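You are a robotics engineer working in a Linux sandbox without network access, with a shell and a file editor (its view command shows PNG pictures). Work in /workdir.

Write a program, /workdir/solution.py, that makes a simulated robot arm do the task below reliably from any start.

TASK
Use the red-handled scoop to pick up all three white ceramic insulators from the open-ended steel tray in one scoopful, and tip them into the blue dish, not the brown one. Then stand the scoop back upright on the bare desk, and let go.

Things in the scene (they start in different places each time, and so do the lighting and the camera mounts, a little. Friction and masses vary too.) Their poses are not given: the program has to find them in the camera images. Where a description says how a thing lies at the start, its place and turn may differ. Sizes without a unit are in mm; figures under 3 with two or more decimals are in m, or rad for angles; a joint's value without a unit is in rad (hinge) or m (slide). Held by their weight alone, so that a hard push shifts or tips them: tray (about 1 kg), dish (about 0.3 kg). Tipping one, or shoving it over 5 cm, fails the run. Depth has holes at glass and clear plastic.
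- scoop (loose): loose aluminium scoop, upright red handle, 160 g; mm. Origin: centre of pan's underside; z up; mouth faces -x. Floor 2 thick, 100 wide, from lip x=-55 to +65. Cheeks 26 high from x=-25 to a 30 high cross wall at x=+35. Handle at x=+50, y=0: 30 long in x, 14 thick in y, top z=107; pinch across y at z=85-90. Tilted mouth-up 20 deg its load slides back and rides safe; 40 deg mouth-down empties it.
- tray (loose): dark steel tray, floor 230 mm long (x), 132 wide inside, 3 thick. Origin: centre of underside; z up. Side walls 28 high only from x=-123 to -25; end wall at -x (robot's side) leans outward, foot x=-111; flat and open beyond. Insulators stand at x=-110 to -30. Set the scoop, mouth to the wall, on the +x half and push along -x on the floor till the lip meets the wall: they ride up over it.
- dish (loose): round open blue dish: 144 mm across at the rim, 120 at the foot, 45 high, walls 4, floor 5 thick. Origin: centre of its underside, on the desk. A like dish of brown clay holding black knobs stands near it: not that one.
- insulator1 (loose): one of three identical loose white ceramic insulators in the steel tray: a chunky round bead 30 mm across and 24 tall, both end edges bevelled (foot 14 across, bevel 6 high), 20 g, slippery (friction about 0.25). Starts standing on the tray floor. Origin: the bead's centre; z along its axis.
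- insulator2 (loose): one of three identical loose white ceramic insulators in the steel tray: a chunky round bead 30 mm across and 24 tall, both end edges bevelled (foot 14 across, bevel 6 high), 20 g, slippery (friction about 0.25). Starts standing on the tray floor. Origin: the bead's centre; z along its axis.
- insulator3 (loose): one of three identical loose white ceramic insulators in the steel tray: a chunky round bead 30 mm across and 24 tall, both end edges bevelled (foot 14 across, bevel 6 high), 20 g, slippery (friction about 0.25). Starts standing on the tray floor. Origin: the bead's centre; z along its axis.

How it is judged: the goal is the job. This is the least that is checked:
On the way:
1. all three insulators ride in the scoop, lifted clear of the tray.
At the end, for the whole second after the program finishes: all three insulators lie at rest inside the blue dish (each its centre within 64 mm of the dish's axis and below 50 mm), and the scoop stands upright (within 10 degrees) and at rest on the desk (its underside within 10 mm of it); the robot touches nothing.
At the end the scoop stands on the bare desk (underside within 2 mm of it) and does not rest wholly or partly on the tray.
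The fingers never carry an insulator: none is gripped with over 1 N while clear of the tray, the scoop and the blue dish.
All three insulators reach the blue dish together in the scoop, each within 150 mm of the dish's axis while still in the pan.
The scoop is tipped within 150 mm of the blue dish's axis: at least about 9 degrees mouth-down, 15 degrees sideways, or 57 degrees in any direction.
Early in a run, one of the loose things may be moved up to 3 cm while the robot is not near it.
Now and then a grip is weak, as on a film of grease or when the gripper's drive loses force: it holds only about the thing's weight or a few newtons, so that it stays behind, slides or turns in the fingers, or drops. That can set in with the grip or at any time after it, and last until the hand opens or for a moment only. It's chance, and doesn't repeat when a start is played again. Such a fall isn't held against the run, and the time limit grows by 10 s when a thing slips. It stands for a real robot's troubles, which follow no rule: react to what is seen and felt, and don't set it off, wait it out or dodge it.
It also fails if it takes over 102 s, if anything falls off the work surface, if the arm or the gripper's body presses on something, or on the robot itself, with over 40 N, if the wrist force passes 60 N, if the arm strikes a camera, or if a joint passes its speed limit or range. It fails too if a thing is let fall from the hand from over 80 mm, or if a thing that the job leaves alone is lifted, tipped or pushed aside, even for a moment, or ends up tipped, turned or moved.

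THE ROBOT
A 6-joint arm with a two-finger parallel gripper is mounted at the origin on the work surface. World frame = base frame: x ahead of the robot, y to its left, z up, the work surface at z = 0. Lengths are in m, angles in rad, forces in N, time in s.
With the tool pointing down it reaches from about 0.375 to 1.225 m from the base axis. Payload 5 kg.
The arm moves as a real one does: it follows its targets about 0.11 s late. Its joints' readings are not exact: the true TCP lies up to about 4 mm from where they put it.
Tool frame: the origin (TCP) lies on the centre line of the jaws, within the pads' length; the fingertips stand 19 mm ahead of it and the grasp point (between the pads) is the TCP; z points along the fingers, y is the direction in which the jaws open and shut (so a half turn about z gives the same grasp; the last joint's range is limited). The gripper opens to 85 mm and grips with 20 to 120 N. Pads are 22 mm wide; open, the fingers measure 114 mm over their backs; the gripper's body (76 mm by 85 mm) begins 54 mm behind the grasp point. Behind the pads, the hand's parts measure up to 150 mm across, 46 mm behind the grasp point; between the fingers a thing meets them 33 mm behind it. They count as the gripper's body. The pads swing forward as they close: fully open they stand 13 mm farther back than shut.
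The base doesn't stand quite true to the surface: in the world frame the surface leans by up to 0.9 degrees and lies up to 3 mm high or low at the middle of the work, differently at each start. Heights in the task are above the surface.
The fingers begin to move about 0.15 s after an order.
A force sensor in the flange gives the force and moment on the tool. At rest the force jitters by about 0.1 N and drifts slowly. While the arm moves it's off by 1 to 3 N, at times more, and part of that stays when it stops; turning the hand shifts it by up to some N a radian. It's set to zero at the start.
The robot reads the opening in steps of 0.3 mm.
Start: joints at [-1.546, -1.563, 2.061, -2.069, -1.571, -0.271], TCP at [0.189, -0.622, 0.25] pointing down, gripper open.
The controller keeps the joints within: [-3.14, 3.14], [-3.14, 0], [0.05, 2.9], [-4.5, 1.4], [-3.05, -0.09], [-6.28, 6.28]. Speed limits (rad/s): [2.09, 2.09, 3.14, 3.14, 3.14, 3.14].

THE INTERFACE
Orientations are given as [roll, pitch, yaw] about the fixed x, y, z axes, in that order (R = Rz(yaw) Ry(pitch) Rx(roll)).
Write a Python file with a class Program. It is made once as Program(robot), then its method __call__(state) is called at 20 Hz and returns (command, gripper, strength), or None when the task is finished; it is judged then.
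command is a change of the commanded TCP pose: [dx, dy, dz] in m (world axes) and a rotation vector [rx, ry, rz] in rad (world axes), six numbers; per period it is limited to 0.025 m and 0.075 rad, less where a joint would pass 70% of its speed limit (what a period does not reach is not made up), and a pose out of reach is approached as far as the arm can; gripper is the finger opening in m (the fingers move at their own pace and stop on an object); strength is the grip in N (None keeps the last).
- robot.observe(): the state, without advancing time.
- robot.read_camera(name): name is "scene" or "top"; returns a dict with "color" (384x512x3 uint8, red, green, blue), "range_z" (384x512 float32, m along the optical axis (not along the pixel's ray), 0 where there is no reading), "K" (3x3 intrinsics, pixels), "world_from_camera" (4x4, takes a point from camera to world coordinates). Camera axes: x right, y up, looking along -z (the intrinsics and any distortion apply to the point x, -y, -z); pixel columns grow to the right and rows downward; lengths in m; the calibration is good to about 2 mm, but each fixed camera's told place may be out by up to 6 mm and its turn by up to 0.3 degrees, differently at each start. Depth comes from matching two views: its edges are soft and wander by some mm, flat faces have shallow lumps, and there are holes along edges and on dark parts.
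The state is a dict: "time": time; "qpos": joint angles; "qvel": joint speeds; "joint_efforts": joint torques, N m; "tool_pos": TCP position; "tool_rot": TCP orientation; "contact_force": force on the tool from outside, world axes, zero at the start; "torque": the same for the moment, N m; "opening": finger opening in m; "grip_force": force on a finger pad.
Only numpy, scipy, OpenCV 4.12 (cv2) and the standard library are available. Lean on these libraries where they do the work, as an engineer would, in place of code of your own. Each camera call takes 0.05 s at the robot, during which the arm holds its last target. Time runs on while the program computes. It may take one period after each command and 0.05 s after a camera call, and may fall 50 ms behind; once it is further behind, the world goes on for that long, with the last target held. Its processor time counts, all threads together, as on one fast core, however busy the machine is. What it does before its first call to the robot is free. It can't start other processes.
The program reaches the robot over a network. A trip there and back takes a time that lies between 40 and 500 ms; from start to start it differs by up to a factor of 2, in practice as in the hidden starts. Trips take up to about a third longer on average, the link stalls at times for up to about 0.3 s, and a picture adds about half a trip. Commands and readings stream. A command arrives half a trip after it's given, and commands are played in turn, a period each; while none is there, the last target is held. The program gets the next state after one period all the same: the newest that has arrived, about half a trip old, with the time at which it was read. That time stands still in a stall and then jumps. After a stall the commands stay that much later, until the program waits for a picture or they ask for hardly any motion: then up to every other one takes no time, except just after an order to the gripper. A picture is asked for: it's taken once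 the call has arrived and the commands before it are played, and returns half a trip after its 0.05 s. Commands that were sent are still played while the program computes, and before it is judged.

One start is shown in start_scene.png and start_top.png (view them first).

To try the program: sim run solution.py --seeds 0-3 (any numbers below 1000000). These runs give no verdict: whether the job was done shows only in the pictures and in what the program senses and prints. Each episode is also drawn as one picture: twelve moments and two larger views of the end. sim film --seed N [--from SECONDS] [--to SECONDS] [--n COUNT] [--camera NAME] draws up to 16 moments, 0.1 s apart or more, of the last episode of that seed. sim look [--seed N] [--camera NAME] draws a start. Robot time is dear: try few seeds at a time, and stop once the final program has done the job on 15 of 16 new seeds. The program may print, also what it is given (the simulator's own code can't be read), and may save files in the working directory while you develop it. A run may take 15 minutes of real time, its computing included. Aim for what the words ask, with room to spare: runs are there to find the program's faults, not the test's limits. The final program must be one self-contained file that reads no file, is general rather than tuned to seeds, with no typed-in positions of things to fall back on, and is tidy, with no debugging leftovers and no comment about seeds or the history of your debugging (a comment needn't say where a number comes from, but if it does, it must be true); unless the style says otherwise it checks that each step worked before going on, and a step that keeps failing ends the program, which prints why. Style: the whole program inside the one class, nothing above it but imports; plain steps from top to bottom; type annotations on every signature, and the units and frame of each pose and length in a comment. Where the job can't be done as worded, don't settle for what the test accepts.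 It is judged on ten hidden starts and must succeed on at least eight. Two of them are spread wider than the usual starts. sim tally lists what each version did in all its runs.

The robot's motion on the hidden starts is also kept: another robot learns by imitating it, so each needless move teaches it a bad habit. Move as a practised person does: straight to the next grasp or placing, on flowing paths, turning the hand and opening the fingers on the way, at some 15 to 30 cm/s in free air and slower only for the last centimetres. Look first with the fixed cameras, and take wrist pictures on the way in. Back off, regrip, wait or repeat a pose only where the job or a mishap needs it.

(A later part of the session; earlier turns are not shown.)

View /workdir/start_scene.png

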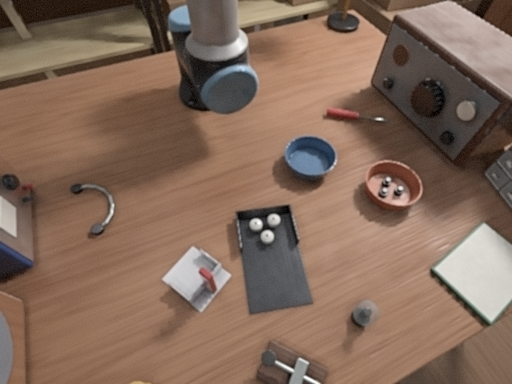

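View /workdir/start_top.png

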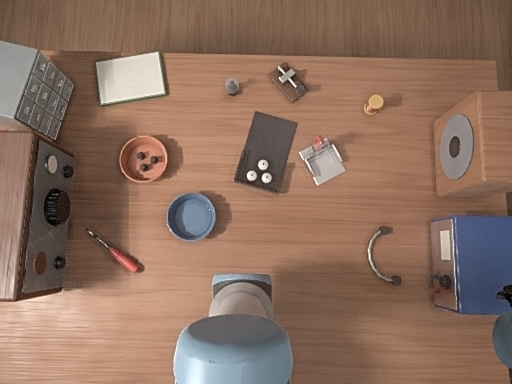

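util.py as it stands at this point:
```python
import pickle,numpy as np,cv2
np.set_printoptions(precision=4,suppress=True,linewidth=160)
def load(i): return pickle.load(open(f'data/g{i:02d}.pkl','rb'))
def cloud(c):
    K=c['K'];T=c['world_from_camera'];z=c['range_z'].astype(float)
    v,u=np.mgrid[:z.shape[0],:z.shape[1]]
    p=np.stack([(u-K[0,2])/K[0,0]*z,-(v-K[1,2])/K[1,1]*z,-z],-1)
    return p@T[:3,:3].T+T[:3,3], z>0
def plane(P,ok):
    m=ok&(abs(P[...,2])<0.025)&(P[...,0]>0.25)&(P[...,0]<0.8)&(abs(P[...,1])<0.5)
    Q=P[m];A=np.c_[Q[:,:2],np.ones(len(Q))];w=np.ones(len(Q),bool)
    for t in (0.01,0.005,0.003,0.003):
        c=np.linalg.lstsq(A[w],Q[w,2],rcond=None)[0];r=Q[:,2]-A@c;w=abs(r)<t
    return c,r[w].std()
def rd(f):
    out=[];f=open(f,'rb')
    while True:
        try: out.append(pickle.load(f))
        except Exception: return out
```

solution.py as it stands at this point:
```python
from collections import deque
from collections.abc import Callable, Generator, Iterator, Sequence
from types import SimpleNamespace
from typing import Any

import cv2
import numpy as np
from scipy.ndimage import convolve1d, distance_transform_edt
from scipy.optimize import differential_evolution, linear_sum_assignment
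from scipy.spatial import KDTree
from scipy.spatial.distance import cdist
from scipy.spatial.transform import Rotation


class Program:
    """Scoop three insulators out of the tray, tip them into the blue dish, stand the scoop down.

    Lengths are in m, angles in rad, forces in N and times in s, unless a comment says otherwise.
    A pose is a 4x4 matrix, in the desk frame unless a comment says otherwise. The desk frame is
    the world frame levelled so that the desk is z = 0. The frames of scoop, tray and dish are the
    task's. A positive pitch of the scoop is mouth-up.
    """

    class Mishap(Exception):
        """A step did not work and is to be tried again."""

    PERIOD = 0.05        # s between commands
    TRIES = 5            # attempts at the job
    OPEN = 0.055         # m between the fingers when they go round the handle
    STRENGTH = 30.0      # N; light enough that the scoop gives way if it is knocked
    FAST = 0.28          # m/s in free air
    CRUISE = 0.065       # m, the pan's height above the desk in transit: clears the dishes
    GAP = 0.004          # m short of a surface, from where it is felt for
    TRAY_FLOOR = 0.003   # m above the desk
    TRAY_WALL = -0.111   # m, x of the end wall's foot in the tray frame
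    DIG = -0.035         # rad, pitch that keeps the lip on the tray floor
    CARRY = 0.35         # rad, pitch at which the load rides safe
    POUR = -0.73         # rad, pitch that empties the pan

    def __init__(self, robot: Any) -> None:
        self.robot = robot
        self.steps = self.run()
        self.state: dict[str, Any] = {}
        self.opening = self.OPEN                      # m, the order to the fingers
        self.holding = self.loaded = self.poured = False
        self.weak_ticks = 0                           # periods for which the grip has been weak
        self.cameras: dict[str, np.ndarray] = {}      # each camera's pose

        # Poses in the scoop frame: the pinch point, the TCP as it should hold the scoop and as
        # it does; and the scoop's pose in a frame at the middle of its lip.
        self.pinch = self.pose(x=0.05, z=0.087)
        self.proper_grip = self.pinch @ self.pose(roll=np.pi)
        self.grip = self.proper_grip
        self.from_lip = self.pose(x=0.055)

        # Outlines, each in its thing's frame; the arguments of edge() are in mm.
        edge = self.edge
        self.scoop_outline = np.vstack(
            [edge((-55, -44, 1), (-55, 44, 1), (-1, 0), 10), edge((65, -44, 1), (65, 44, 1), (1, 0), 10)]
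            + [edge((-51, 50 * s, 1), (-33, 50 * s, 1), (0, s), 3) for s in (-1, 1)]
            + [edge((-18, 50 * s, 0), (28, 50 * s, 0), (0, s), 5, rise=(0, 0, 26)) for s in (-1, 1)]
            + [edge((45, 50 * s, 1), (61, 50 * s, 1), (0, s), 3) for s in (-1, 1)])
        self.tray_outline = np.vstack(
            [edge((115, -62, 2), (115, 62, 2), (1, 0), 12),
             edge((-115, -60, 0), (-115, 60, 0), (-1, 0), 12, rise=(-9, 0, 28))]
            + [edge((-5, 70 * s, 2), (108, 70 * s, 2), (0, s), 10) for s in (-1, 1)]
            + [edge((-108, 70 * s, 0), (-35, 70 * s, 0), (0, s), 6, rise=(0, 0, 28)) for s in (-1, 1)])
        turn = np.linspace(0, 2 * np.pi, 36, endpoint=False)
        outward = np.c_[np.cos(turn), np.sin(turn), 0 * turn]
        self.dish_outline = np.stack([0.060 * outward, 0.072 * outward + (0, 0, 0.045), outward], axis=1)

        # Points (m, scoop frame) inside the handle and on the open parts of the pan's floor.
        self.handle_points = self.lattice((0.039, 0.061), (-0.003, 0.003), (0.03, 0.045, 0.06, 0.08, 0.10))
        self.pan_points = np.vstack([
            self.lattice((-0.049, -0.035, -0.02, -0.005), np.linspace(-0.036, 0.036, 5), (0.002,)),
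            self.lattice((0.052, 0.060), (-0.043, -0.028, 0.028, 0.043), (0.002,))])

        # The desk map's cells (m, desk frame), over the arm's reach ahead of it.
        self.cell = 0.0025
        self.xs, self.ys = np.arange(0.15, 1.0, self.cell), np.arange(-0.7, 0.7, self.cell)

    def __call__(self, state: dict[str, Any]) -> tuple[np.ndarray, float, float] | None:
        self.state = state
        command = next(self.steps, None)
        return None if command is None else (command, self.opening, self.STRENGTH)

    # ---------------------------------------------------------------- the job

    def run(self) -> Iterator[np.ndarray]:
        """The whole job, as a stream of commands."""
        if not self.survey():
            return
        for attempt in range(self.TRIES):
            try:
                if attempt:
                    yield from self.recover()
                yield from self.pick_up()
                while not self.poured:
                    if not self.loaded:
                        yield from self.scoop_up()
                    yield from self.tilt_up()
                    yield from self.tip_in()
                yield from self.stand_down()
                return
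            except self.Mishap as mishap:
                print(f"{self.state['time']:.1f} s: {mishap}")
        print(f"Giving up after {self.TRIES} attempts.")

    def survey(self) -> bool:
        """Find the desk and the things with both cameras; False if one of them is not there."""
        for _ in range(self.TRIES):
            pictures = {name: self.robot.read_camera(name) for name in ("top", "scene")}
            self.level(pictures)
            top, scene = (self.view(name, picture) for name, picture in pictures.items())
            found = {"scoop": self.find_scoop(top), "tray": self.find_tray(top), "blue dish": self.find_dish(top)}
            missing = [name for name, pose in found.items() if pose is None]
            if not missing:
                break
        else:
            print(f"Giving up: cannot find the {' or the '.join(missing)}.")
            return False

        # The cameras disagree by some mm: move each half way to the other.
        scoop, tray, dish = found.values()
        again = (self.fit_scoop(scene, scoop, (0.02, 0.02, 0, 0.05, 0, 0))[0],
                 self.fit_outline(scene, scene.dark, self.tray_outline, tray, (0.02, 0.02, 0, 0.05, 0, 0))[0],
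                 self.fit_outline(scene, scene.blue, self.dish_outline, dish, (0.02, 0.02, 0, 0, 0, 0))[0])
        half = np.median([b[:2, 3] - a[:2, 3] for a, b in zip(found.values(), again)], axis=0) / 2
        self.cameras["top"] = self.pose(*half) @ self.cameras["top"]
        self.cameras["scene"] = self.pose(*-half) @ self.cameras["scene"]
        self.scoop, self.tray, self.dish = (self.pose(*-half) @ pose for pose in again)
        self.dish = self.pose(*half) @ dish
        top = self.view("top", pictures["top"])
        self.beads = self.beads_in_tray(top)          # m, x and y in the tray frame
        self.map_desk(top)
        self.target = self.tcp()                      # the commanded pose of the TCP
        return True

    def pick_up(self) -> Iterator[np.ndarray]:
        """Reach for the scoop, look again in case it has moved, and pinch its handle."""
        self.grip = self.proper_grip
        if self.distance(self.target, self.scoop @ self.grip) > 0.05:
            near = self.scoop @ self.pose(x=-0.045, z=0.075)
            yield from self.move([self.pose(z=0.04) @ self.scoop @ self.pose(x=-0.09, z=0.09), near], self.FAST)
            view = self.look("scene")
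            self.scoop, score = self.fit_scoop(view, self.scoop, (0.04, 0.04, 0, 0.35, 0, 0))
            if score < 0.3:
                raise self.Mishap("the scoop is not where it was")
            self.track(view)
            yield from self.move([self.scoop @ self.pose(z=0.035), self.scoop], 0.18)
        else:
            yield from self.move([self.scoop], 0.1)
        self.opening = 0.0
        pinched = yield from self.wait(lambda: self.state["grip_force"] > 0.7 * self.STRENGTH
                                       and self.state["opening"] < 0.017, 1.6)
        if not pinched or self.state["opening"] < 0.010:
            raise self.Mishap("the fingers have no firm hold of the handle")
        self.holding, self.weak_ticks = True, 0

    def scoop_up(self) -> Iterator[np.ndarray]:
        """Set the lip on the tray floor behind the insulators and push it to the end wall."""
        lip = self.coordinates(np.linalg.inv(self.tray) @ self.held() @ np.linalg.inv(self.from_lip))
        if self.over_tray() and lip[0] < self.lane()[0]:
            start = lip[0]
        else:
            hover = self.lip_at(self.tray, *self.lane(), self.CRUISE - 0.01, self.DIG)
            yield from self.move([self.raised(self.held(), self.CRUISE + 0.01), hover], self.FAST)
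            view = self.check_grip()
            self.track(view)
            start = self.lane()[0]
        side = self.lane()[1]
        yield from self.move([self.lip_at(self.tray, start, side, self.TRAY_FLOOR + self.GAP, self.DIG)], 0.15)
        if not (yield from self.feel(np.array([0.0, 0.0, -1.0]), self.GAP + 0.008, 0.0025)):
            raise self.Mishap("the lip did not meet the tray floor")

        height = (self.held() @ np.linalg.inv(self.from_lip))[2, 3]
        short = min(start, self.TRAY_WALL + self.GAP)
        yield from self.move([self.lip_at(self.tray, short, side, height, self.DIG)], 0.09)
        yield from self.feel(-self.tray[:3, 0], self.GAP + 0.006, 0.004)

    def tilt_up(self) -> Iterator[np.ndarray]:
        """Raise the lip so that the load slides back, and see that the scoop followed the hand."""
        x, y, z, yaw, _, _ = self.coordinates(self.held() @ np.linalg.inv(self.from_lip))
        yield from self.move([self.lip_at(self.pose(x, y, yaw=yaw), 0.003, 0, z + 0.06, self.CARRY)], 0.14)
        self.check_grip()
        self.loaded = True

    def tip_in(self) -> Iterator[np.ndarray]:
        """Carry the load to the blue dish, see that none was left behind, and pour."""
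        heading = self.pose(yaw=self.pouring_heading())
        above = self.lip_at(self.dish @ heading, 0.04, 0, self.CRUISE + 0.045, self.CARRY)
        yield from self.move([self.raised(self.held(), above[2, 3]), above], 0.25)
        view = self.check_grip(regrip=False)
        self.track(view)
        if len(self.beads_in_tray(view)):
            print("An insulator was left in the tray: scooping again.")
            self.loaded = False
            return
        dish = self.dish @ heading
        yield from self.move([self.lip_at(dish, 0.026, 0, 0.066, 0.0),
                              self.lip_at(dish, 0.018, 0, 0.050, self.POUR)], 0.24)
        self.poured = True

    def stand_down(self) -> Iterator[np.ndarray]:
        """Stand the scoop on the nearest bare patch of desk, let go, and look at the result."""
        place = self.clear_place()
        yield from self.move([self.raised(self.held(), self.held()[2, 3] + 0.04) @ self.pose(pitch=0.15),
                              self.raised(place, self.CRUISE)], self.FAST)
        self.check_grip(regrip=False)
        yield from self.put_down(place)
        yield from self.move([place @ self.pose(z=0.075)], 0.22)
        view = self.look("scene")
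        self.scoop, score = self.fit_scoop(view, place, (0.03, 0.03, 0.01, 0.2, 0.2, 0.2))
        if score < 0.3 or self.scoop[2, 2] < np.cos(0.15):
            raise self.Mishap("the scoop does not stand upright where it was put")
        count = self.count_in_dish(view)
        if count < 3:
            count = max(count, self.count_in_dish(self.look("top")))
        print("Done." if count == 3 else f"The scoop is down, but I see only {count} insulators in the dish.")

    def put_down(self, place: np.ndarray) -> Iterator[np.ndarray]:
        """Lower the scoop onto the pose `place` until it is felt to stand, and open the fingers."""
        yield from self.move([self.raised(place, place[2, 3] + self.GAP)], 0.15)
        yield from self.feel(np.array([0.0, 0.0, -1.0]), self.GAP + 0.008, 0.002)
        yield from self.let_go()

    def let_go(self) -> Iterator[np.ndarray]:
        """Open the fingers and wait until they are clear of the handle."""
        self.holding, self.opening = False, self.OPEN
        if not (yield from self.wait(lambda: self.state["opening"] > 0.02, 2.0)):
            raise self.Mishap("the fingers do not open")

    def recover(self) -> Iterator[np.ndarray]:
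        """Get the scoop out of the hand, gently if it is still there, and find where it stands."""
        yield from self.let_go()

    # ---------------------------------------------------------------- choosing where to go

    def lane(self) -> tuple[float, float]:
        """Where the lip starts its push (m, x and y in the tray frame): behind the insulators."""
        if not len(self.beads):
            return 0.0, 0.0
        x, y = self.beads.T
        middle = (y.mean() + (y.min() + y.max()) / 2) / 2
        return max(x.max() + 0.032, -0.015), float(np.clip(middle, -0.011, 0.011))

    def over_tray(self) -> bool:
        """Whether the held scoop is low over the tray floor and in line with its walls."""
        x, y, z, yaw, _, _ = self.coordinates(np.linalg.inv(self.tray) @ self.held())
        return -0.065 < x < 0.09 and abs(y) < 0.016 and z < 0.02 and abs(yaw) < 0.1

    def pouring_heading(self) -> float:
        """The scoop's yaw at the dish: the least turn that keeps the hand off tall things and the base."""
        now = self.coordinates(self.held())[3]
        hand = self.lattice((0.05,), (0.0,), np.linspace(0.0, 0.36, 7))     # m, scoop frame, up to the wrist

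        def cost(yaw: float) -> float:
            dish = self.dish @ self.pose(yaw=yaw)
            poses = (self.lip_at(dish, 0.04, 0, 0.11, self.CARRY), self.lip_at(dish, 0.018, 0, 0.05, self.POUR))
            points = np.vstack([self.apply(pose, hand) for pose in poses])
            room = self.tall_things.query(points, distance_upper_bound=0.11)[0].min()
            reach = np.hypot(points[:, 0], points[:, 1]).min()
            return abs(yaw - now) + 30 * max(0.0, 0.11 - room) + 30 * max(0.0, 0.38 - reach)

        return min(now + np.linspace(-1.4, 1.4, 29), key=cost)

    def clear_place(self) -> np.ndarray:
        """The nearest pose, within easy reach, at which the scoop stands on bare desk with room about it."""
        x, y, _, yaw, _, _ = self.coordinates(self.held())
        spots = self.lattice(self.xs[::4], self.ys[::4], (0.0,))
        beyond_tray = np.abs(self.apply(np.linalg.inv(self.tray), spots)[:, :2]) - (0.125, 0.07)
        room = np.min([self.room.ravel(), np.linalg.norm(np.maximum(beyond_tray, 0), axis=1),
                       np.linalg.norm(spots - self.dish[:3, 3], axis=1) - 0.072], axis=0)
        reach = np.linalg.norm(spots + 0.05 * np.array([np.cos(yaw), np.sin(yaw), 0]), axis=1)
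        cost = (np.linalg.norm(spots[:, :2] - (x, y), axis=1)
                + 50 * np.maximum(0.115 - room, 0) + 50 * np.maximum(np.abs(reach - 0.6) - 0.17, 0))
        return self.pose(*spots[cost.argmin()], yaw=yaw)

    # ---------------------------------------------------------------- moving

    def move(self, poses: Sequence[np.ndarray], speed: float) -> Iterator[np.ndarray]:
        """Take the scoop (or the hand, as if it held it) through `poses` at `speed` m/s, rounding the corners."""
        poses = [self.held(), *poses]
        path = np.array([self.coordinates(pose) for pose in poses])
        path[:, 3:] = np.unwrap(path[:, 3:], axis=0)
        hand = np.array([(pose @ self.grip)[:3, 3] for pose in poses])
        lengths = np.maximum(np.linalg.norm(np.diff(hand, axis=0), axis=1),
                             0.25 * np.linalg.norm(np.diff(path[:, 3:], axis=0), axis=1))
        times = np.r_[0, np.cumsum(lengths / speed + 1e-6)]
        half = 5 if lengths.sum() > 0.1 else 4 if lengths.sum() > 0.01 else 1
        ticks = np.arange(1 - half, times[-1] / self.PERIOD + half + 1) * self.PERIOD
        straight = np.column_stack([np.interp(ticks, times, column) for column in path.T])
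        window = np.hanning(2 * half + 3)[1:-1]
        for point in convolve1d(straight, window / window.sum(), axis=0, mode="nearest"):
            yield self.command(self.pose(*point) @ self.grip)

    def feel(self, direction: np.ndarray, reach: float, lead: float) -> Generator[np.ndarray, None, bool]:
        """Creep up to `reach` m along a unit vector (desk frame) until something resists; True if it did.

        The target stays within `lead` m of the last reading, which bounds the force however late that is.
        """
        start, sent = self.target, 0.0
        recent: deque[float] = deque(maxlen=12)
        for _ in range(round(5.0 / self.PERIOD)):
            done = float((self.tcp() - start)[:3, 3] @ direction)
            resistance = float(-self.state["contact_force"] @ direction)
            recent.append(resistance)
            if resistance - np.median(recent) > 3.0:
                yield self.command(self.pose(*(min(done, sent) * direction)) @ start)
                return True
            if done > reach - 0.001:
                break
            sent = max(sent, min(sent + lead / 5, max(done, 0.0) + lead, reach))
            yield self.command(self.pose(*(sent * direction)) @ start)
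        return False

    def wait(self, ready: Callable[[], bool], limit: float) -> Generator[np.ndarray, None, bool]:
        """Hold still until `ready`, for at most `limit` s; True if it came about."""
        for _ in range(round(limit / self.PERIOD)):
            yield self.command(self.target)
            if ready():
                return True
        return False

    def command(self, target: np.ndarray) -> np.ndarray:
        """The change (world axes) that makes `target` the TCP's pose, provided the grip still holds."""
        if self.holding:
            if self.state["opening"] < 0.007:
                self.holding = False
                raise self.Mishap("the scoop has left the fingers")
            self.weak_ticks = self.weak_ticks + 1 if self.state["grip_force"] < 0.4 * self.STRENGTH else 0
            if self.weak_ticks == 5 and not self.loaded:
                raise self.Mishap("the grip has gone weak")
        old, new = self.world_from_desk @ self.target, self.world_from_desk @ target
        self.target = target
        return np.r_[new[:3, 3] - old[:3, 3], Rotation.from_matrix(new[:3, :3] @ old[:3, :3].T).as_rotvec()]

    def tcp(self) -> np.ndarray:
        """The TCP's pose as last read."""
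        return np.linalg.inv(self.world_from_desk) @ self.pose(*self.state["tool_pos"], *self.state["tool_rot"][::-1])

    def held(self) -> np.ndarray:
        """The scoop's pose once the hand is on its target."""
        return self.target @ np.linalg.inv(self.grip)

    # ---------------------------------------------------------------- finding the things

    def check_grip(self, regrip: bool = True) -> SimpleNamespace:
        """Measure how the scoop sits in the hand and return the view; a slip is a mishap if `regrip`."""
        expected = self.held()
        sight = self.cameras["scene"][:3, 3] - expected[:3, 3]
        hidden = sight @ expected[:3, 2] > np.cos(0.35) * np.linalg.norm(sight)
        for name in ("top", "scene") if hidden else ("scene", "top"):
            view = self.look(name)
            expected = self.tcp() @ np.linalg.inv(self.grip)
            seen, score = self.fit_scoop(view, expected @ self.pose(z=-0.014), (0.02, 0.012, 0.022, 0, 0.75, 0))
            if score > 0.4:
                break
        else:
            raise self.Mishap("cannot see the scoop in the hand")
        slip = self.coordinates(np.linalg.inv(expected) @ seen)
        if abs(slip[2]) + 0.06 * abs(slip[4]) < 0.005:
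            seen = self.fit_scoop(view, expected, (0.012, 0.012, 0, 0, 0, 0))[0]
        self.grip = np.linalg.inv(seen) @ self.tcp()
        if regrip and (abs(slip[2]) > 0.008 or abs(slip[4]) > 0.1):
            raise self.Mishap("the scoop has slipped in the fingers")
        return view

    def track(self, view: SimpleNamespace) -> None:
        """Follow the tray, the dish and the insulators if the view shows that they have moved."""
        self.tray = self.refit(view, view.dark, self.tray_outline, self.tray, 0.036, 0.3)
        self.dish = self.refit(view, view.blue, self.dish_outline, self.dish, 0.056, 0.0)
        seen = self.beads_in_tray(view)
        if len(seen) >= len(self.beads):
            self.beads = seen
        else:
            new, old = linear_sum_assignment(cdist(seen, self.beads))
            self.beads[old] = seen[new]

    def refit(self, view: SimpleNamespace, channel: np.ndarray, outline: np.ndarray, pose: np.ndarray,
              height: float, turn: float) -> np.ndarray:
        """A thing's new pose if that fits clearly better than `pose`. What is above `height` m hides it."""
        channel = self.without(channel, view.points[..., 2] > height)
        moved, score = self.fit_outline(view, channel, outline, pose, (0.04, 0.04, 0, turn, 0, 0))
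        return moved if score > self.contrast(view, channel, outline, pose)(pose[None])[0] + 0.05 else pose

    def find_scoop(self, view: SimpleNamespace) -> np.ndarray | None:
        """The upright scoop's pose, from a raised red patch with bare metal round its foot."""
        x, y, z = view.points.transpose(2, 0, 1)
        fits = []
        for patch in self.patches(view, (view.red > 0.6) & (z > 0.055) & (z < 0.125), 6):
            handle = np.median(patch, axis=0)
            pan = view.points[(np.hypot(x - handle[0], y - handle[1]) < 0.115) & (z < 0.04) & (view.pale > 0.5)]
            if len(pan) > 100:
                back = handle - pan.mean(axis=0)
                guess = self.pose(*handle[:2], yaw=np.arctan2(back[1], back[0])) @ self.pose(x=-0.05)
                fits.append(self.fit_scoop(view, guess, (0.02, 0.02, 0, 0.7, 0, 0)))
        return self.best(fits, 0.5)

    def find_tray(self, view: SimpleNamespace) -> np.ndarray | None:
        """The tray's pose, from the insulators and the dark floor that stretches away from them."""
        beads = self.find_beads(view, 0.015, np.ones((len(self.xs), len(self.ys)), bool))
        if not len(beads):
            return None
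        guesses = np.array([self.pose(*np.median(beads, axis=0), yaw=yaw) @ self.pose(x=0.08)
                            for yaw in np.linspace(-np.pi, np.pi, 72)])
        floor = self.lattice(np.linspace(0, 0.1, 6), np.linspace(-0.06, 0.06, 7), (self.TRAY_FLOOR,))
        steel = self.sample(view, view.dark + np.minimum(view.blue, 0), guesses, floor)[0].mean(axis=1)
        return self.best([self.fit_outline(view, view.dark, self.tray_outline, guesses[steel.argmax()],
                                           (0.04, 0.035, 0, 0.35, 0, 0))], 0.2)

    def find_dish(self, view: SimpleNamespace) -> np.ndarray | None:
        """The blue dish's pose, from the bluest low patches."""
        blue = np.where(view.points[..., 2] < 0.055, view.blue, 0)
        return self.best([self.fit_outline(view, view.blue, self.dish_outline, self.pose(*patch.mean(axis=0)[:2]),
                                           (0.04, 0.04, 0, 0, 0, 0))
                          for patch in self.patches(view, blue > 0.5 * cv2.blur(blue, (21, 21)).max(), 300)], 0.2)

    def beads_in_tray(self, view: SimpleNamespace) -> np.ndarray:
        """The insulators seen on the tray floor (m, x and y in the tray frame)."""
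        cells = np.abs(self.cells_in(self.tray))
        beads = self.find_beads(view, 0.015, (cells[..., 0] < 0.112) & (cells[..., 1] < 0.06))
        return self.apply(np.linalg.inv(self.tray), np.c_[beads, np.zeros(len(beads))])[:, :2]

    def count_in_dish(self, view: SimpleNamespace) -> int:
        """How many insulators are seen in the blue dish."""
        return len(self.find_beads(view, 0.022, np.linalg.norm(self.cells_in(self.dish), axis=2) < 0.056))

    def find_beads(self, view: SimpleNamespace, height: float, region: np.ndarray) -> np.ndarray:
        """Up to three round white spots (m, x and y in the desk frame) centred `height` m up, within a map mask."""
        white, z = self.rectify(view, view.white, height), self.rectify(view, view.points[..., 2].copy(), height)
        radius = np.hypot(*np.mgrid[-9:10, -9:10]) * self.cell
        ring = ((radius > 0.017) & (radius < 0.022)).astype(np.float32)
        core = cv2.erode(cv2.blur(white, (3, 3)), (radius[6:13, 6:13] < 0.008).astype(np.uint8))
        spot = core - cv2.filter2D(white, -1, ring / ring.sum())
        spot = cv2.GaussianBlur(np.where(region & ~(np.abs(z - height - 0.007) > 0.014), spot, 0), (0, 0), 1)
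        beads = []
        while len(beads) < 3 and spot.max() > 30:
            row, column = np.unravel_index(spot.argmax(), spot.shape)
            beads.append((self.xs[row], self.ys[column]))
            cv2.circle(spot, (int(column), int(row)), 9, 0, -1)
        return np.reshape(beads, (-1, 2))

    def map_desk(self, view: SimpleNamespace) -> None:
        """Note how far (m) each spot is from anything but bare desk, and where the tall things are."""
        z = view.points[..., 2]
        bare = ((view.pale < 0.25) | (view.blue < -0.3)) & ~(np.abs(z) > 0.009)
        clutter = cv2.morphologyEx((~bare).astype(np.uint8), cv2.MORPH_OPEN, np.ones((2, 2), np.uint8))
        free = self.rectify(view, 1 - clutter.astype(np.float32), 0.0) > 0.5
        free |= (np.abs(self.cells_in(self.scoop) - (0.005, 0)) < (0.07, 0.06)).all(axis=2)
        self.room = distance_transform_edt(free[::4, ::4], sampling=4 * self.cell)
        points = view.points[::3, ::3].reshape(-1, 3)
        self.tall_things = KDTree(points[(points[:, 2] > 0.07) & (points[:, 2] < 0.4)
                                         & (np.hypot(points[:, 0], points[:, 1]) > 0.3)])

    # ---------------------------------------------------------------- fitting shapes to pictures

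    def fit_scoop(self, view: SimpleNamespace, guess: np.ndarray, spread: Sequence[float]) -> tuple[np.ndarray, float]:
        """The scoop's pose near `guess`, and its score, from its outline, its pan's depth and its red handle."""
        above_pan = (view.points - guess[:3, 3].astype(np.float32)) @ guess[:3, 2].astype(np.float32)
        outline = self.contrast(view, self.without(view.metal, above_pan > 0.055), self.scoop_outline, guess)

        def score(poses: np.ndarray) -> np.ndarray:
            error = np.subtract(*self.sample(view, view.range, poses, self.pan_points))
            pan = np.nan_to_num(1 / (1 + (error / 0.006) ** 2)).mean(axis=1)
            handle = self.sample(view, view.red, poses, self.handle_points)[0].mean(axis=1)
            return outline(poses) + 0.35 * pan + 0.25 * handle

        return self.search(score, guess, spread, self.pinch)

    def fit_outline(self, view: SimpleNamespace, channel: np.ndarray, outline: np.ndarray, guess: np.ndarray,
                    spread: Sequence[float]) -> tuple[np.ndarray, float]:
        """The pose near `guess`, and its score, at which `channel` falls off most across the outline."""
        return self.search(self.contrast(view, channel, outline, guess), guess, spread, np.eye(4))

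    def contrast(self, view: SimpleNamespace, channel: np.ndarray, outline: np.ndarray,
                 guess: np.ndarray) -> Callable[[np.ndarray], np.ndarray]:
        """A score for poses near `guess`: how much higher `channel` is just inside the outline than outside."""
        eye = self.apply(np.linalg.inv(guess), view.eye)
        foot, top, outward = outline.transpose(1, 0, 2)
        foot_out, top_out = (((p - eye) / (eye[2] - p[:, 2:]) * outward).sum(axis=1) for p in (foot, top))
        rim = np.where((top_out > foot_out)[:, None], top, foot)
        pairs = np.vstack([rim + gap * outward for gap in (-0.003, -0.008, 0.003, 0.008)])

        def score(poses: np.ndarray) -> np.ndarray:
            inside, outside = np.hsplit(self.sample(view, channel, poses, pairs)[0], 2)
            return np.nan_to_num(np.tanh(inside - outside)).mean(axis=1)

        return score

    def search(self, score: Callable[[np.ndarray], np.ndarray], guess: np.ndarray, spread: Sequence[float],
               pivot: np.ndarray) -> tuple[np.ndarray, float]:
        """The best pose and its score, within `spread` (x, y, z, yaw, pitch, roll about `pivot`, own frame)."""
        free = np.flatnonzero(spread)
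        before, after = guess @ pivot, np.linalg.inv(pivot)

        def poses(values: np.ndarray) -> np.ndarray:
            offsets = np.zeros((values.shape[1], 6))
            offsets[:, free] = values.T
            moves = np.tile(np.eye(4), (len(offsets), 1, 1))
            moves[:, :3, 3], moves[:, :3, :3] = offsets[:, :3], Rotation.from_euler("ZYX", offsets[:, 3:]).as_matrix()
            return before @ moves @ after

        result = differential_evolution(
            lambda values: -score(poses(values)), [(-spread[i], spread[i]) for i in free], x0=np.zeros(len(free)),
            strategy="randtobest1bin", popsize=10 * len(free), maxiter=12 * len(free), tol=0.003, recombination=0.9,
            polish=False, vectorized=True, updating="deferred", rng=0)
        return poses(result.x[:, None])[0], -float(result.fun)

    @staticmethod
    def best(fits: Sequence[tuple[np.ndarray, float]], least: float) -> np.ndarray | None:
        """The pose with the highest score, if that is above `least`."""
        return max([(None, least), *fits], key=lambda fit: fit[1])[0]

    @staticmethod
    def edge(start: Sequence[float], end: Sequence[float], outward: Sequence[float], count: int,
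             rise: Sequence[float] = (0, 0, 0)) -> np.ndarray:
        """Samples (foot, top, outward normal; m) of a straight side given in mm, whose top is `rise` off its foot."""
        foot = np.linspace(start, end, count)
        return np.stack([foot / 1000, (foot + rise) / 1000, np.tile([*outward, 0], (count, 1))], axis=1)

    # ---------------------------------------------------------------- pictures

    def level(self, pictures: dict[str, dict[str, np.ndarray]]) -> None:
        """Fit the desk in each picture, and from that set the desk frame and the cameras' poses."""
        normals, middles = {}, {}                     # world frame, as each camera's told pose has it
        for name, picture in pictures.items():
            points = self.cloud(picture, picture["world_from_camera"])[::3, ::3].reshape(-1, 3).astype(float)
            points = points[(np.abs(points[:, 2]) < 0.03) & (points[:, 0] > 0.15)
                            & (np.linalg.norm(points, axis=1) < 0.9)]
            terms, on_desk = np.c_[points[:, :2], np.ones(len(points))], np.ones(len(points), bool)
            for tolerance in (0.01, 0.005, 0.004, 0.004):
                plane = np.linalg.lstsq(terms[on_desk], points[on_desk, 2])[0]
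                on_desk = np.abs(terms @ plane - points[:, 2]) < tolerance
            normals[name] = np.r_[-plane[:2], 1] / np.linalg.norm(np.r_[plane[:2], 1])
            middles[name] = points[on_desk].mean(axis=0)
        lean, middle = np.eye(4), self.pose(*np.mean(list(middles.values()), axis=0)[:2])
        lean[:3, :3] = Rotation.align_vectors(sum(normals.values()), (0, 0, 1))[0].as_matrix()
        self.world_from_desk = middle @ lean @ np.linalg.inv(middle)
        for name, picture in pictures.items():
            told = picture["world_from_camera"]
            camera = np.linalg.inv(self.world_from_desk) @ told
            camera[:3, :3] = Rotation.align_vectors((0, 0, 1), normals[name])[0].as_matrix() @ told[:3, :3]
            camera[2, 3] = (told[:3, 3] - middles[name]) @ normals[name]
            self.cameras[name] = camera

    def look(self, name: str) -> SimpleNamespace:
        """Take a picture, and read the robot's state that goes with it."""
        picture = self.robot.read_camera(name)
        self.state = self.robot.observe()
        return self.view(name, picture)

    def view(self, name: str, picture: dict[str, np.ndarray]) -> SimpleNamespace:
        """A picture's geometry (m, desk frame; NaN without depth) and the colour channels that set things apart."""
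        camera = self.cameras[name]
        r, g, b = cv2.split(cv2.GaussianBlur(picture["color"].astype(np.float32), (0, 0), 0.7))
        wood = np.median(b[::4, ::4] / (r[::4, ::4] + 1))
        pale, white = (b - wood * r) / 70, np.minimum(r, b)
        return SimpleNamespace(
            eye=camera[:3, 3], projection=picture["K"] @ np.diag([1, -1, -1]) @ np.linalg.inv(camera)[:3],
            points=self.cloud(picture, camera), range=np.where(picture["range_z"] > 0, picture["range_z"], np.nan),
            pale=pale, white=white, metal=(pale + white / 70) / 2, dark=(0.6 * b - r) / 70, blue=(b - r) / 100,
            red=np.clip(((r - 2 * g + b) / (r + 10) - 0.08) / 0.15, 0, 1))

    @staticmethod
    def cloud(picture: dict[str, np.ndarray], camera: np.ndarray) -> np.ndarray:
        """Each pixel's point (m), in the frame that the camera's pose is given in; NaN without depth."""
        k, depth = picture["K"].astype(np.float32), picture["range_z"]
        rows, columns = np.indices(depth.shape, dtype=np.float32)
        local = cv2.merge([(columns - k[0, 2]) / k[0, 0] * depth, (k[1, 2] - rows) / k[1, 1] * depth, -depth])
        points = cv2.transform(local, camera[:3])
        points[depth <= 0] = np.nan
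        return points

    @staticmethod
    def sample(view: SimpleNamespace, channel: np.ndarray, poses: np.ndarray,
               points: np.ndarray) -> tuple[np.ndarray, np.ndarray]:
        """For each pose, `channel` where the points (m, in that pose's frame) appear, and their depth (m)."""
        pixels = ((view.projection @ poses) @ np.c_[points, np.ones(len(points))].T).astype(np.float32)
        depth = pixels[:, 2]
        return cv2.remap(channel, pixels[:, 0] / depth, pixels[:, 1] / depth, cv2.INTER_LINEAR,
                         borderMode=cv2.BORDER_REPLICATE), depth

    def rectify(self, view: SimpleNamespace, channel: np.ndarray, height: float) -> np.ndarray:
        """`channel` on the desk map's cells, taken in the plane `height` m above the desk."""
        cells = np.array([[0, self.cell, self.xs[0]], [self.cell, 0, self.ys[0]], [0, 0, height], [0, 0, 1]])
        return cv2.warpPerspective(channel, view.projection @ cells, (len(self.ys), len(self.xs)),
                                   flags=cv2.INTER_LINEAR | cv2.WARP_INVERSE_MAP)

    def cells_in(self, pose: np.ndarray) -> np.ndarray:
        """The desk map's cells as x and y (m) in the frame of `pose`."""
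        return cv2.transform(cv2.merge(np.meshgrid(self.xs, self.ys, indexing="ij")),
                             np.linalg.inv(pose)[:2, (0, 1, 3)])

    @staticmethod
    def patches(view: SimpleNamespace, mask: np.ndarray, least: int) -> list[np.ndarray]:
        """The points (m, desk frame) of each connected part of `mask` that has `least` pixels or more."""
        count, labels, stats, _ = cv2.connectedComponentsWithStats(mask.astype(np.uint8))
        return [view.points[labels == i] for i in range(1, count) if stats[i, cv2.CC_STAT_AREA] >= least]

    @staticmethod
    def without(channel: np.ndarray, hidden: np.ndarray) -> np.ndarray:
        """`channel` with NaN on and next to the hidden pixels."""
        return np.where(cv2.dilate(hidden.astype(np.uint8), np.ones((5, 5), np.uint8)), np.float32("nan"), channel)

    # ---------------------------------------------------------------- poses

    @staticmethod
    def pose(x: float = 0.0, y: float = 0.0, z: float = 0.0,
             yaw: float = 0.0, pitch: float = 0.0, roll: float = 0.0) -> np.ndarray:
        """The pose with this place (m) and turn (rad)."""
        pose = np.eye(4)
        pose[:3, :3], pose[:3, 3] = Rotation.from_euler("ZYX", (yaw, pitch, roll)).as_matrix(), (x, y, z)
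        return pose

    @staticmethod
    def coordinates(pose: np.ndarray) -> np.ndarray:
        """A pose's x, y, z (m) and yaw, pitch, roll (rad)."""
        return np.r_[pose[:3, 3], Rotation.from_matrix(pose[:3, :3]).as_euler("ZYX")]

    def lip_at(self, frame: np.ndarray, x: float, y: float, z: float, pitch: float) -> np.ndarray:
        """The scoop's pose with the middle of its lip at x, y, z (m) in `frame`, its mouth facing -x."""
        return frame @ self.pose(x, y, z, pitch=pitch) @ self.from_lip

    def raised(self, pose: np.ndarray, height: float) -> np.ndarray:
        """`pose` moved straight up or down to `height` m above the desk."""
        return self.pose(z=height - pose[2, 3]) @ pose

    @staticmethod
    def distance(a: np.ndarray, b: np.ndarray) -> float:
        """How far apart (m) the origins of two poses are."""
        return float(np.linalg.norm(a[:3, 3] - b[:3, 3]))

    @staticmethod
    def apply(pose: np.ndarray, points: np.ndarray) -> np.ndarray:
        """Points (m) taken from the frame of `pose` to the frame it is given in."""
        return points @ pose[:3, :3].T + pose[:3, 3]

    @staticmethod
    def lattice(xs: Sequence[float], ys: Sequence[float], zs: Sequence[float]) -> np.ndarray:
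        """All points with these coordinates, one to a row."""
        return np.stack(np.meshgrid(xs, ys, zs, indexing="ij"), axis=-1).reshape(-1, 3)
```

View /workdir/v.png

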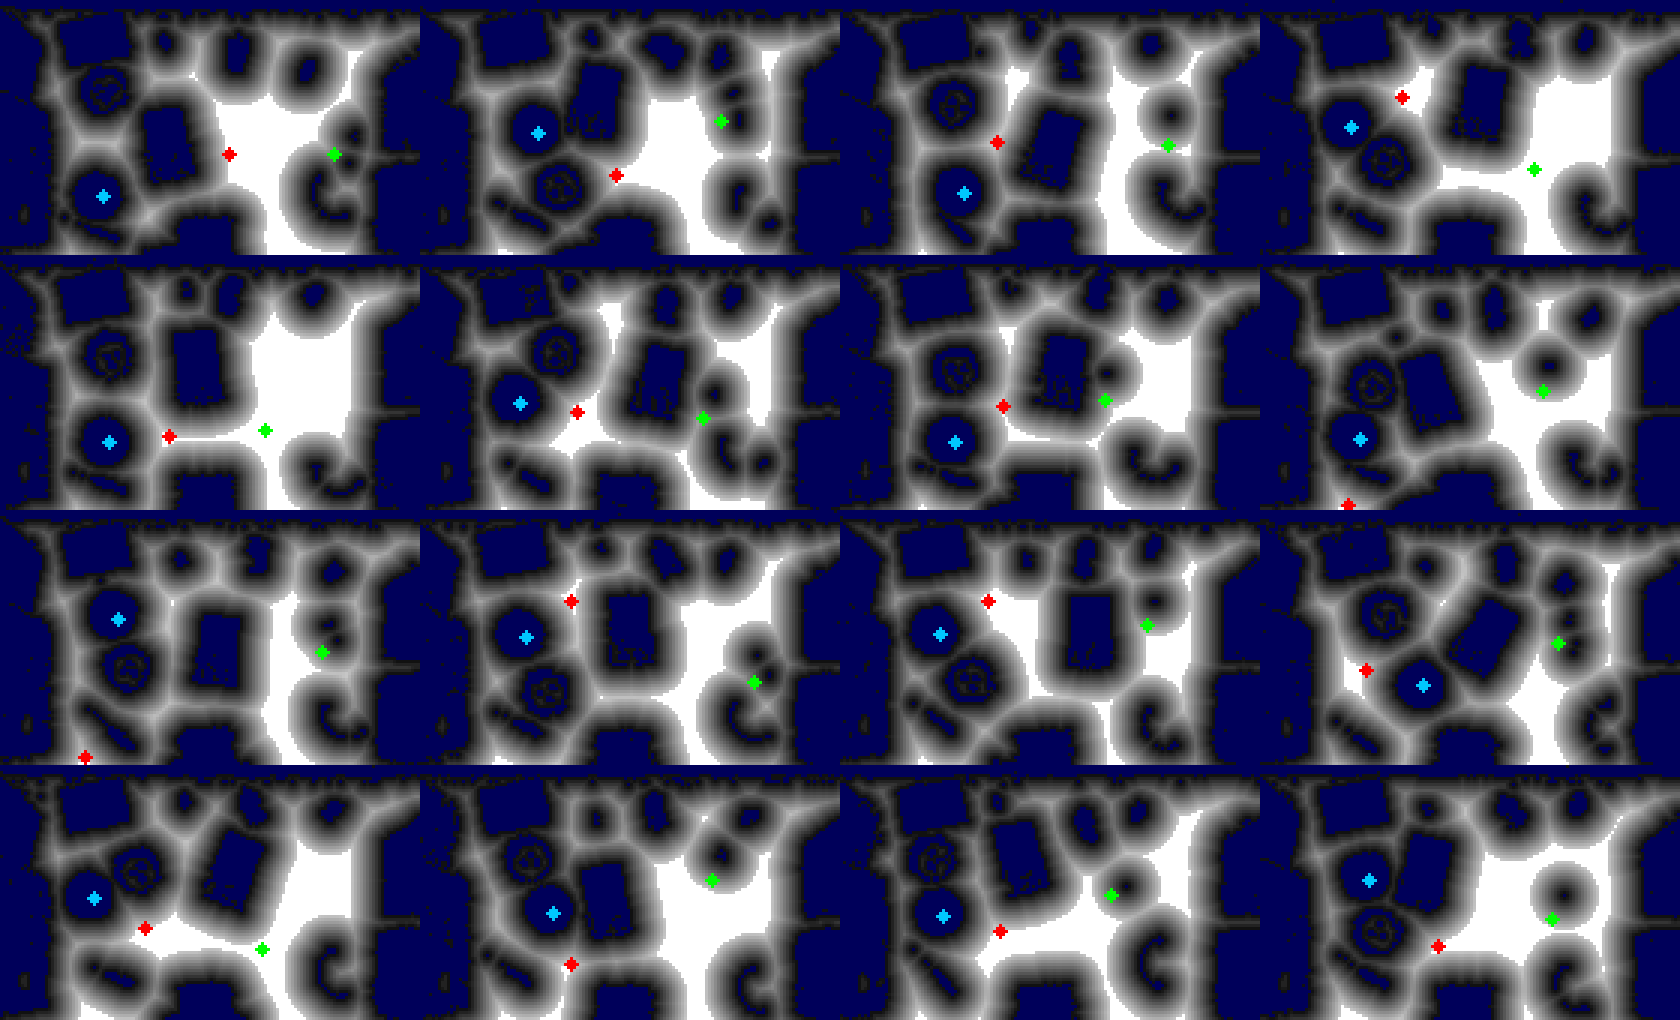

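```bash
cd /workdir; python3 - <<'E'
s=open('solution.py').read()
s=s.replace("""        cost = (np.linalg.norm(spots[:, :2] - (x, y), axis=1)
""","""        cost = (np.linalg.norm(spots[:, :2] - (x, y), axis=1) + 0.7 * np.linalg.norm(spots - self.home, axis=1)
""")
s=s.replace("self.room = distance_transform_edt(free[::4, ::4], sampling=4 * self.cell)","self.room = distance_transform_edt(np.pad(free[::4, ::4], 1), sampling=4 * self.cell)[1:-1, 1:-1]")
s=s.replace("        self.map_desk(top)\n","        self.home = self.scoop[:3, 3]                 # m, where the scoop stood\n        self.map_desk(top)\n")
open('solution.py','w').write(s)
E
cat > t4.py <<'E'
from util import *
from solution import Program
class R:
    def __init__(s,d): s.d=d
    def read_camera(s,n): return s.d[n]
    def observe(s): return s.d['state']
acc={};sc={}
for i in range(16):
    d=load(i);P=Program(R(d));P.state=d['state'];P.survey();V={n:P.look(n) for n in('top','scene')}
    tr={n:P.fit_outline(v,v.dark,P.tray_outline,P.tray,(.01,.01,0,.05,0,0))[0] for n,v in V.items()}
    for h in(.012,.015,.018,.021):
        m=[]
        for n,v in V.items():
            c=np.abs(P.cells_in(P.tray));b=P.find_beads(v,h,(c[...,0]<.112)&(c[...,1]<.06));m.append(P.apply(np.linalg.inv(tr[n]),np.r_[b.mean(0),0])[:2]*1000)
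        acc.setdefault(h,[]).append(np.r_[m[0],m[1],m[1]-m[0]])
    for var in('metal','pale'):
        r=[]
        for n,v in V.items():
            if var=='pale': v.metal=v.pale
            r.append(P.fit_scoop(v,P.scoop@P.pose(.01,-.01,yaw=.1),(.04,.04,0,.35,0,0))[0])
        sc.setdefault(var,[]).append(P.coordinates(np.linalg.inv(r[0])@r[1])[[0,1,3]]*[1000,1000,57.3])
for h in acc: print(h,np.mean(acc[h],0).round(1),np.std(acc[h],0).round(1))
for h in sc: print(h,np.mean(sc[h],0).round(1),np.std(sc[h],0).round(1),np.abs(sc[h]).max(0).round(1))
E
OMP_NUM_THREADS=1 python3 t4.py
```

```text
0.012 [-75.1   4.  -81.3   6.9  -6.2   2.9] [2.  2.7 3.1 3.3 2.9 2.2]
0.015 [-75.6   3.8 -79.5   6.   -3.9   2.2] [1.9 2.6 2.5 2.9 2.6 1.4]
0.018 [-76.1   3.8 -78.2   5.2  -2.1   1.4] [2.1 2.6 2.4 2.8 2.3 1.2]
0.021 [-76.8   3.4 -76.4   4.2   0.4   0.8] [2.2 2.7 2.4 2.8 2.5 0.8]
metal [-0.3 -0.5  0.4] [1.5 2.3 1. ] [4.1 4.6 2.1]
pale [-0.4 -0.7  0.2] [1.4 2.3 1.1] [3.6 4.1 2.1]
```

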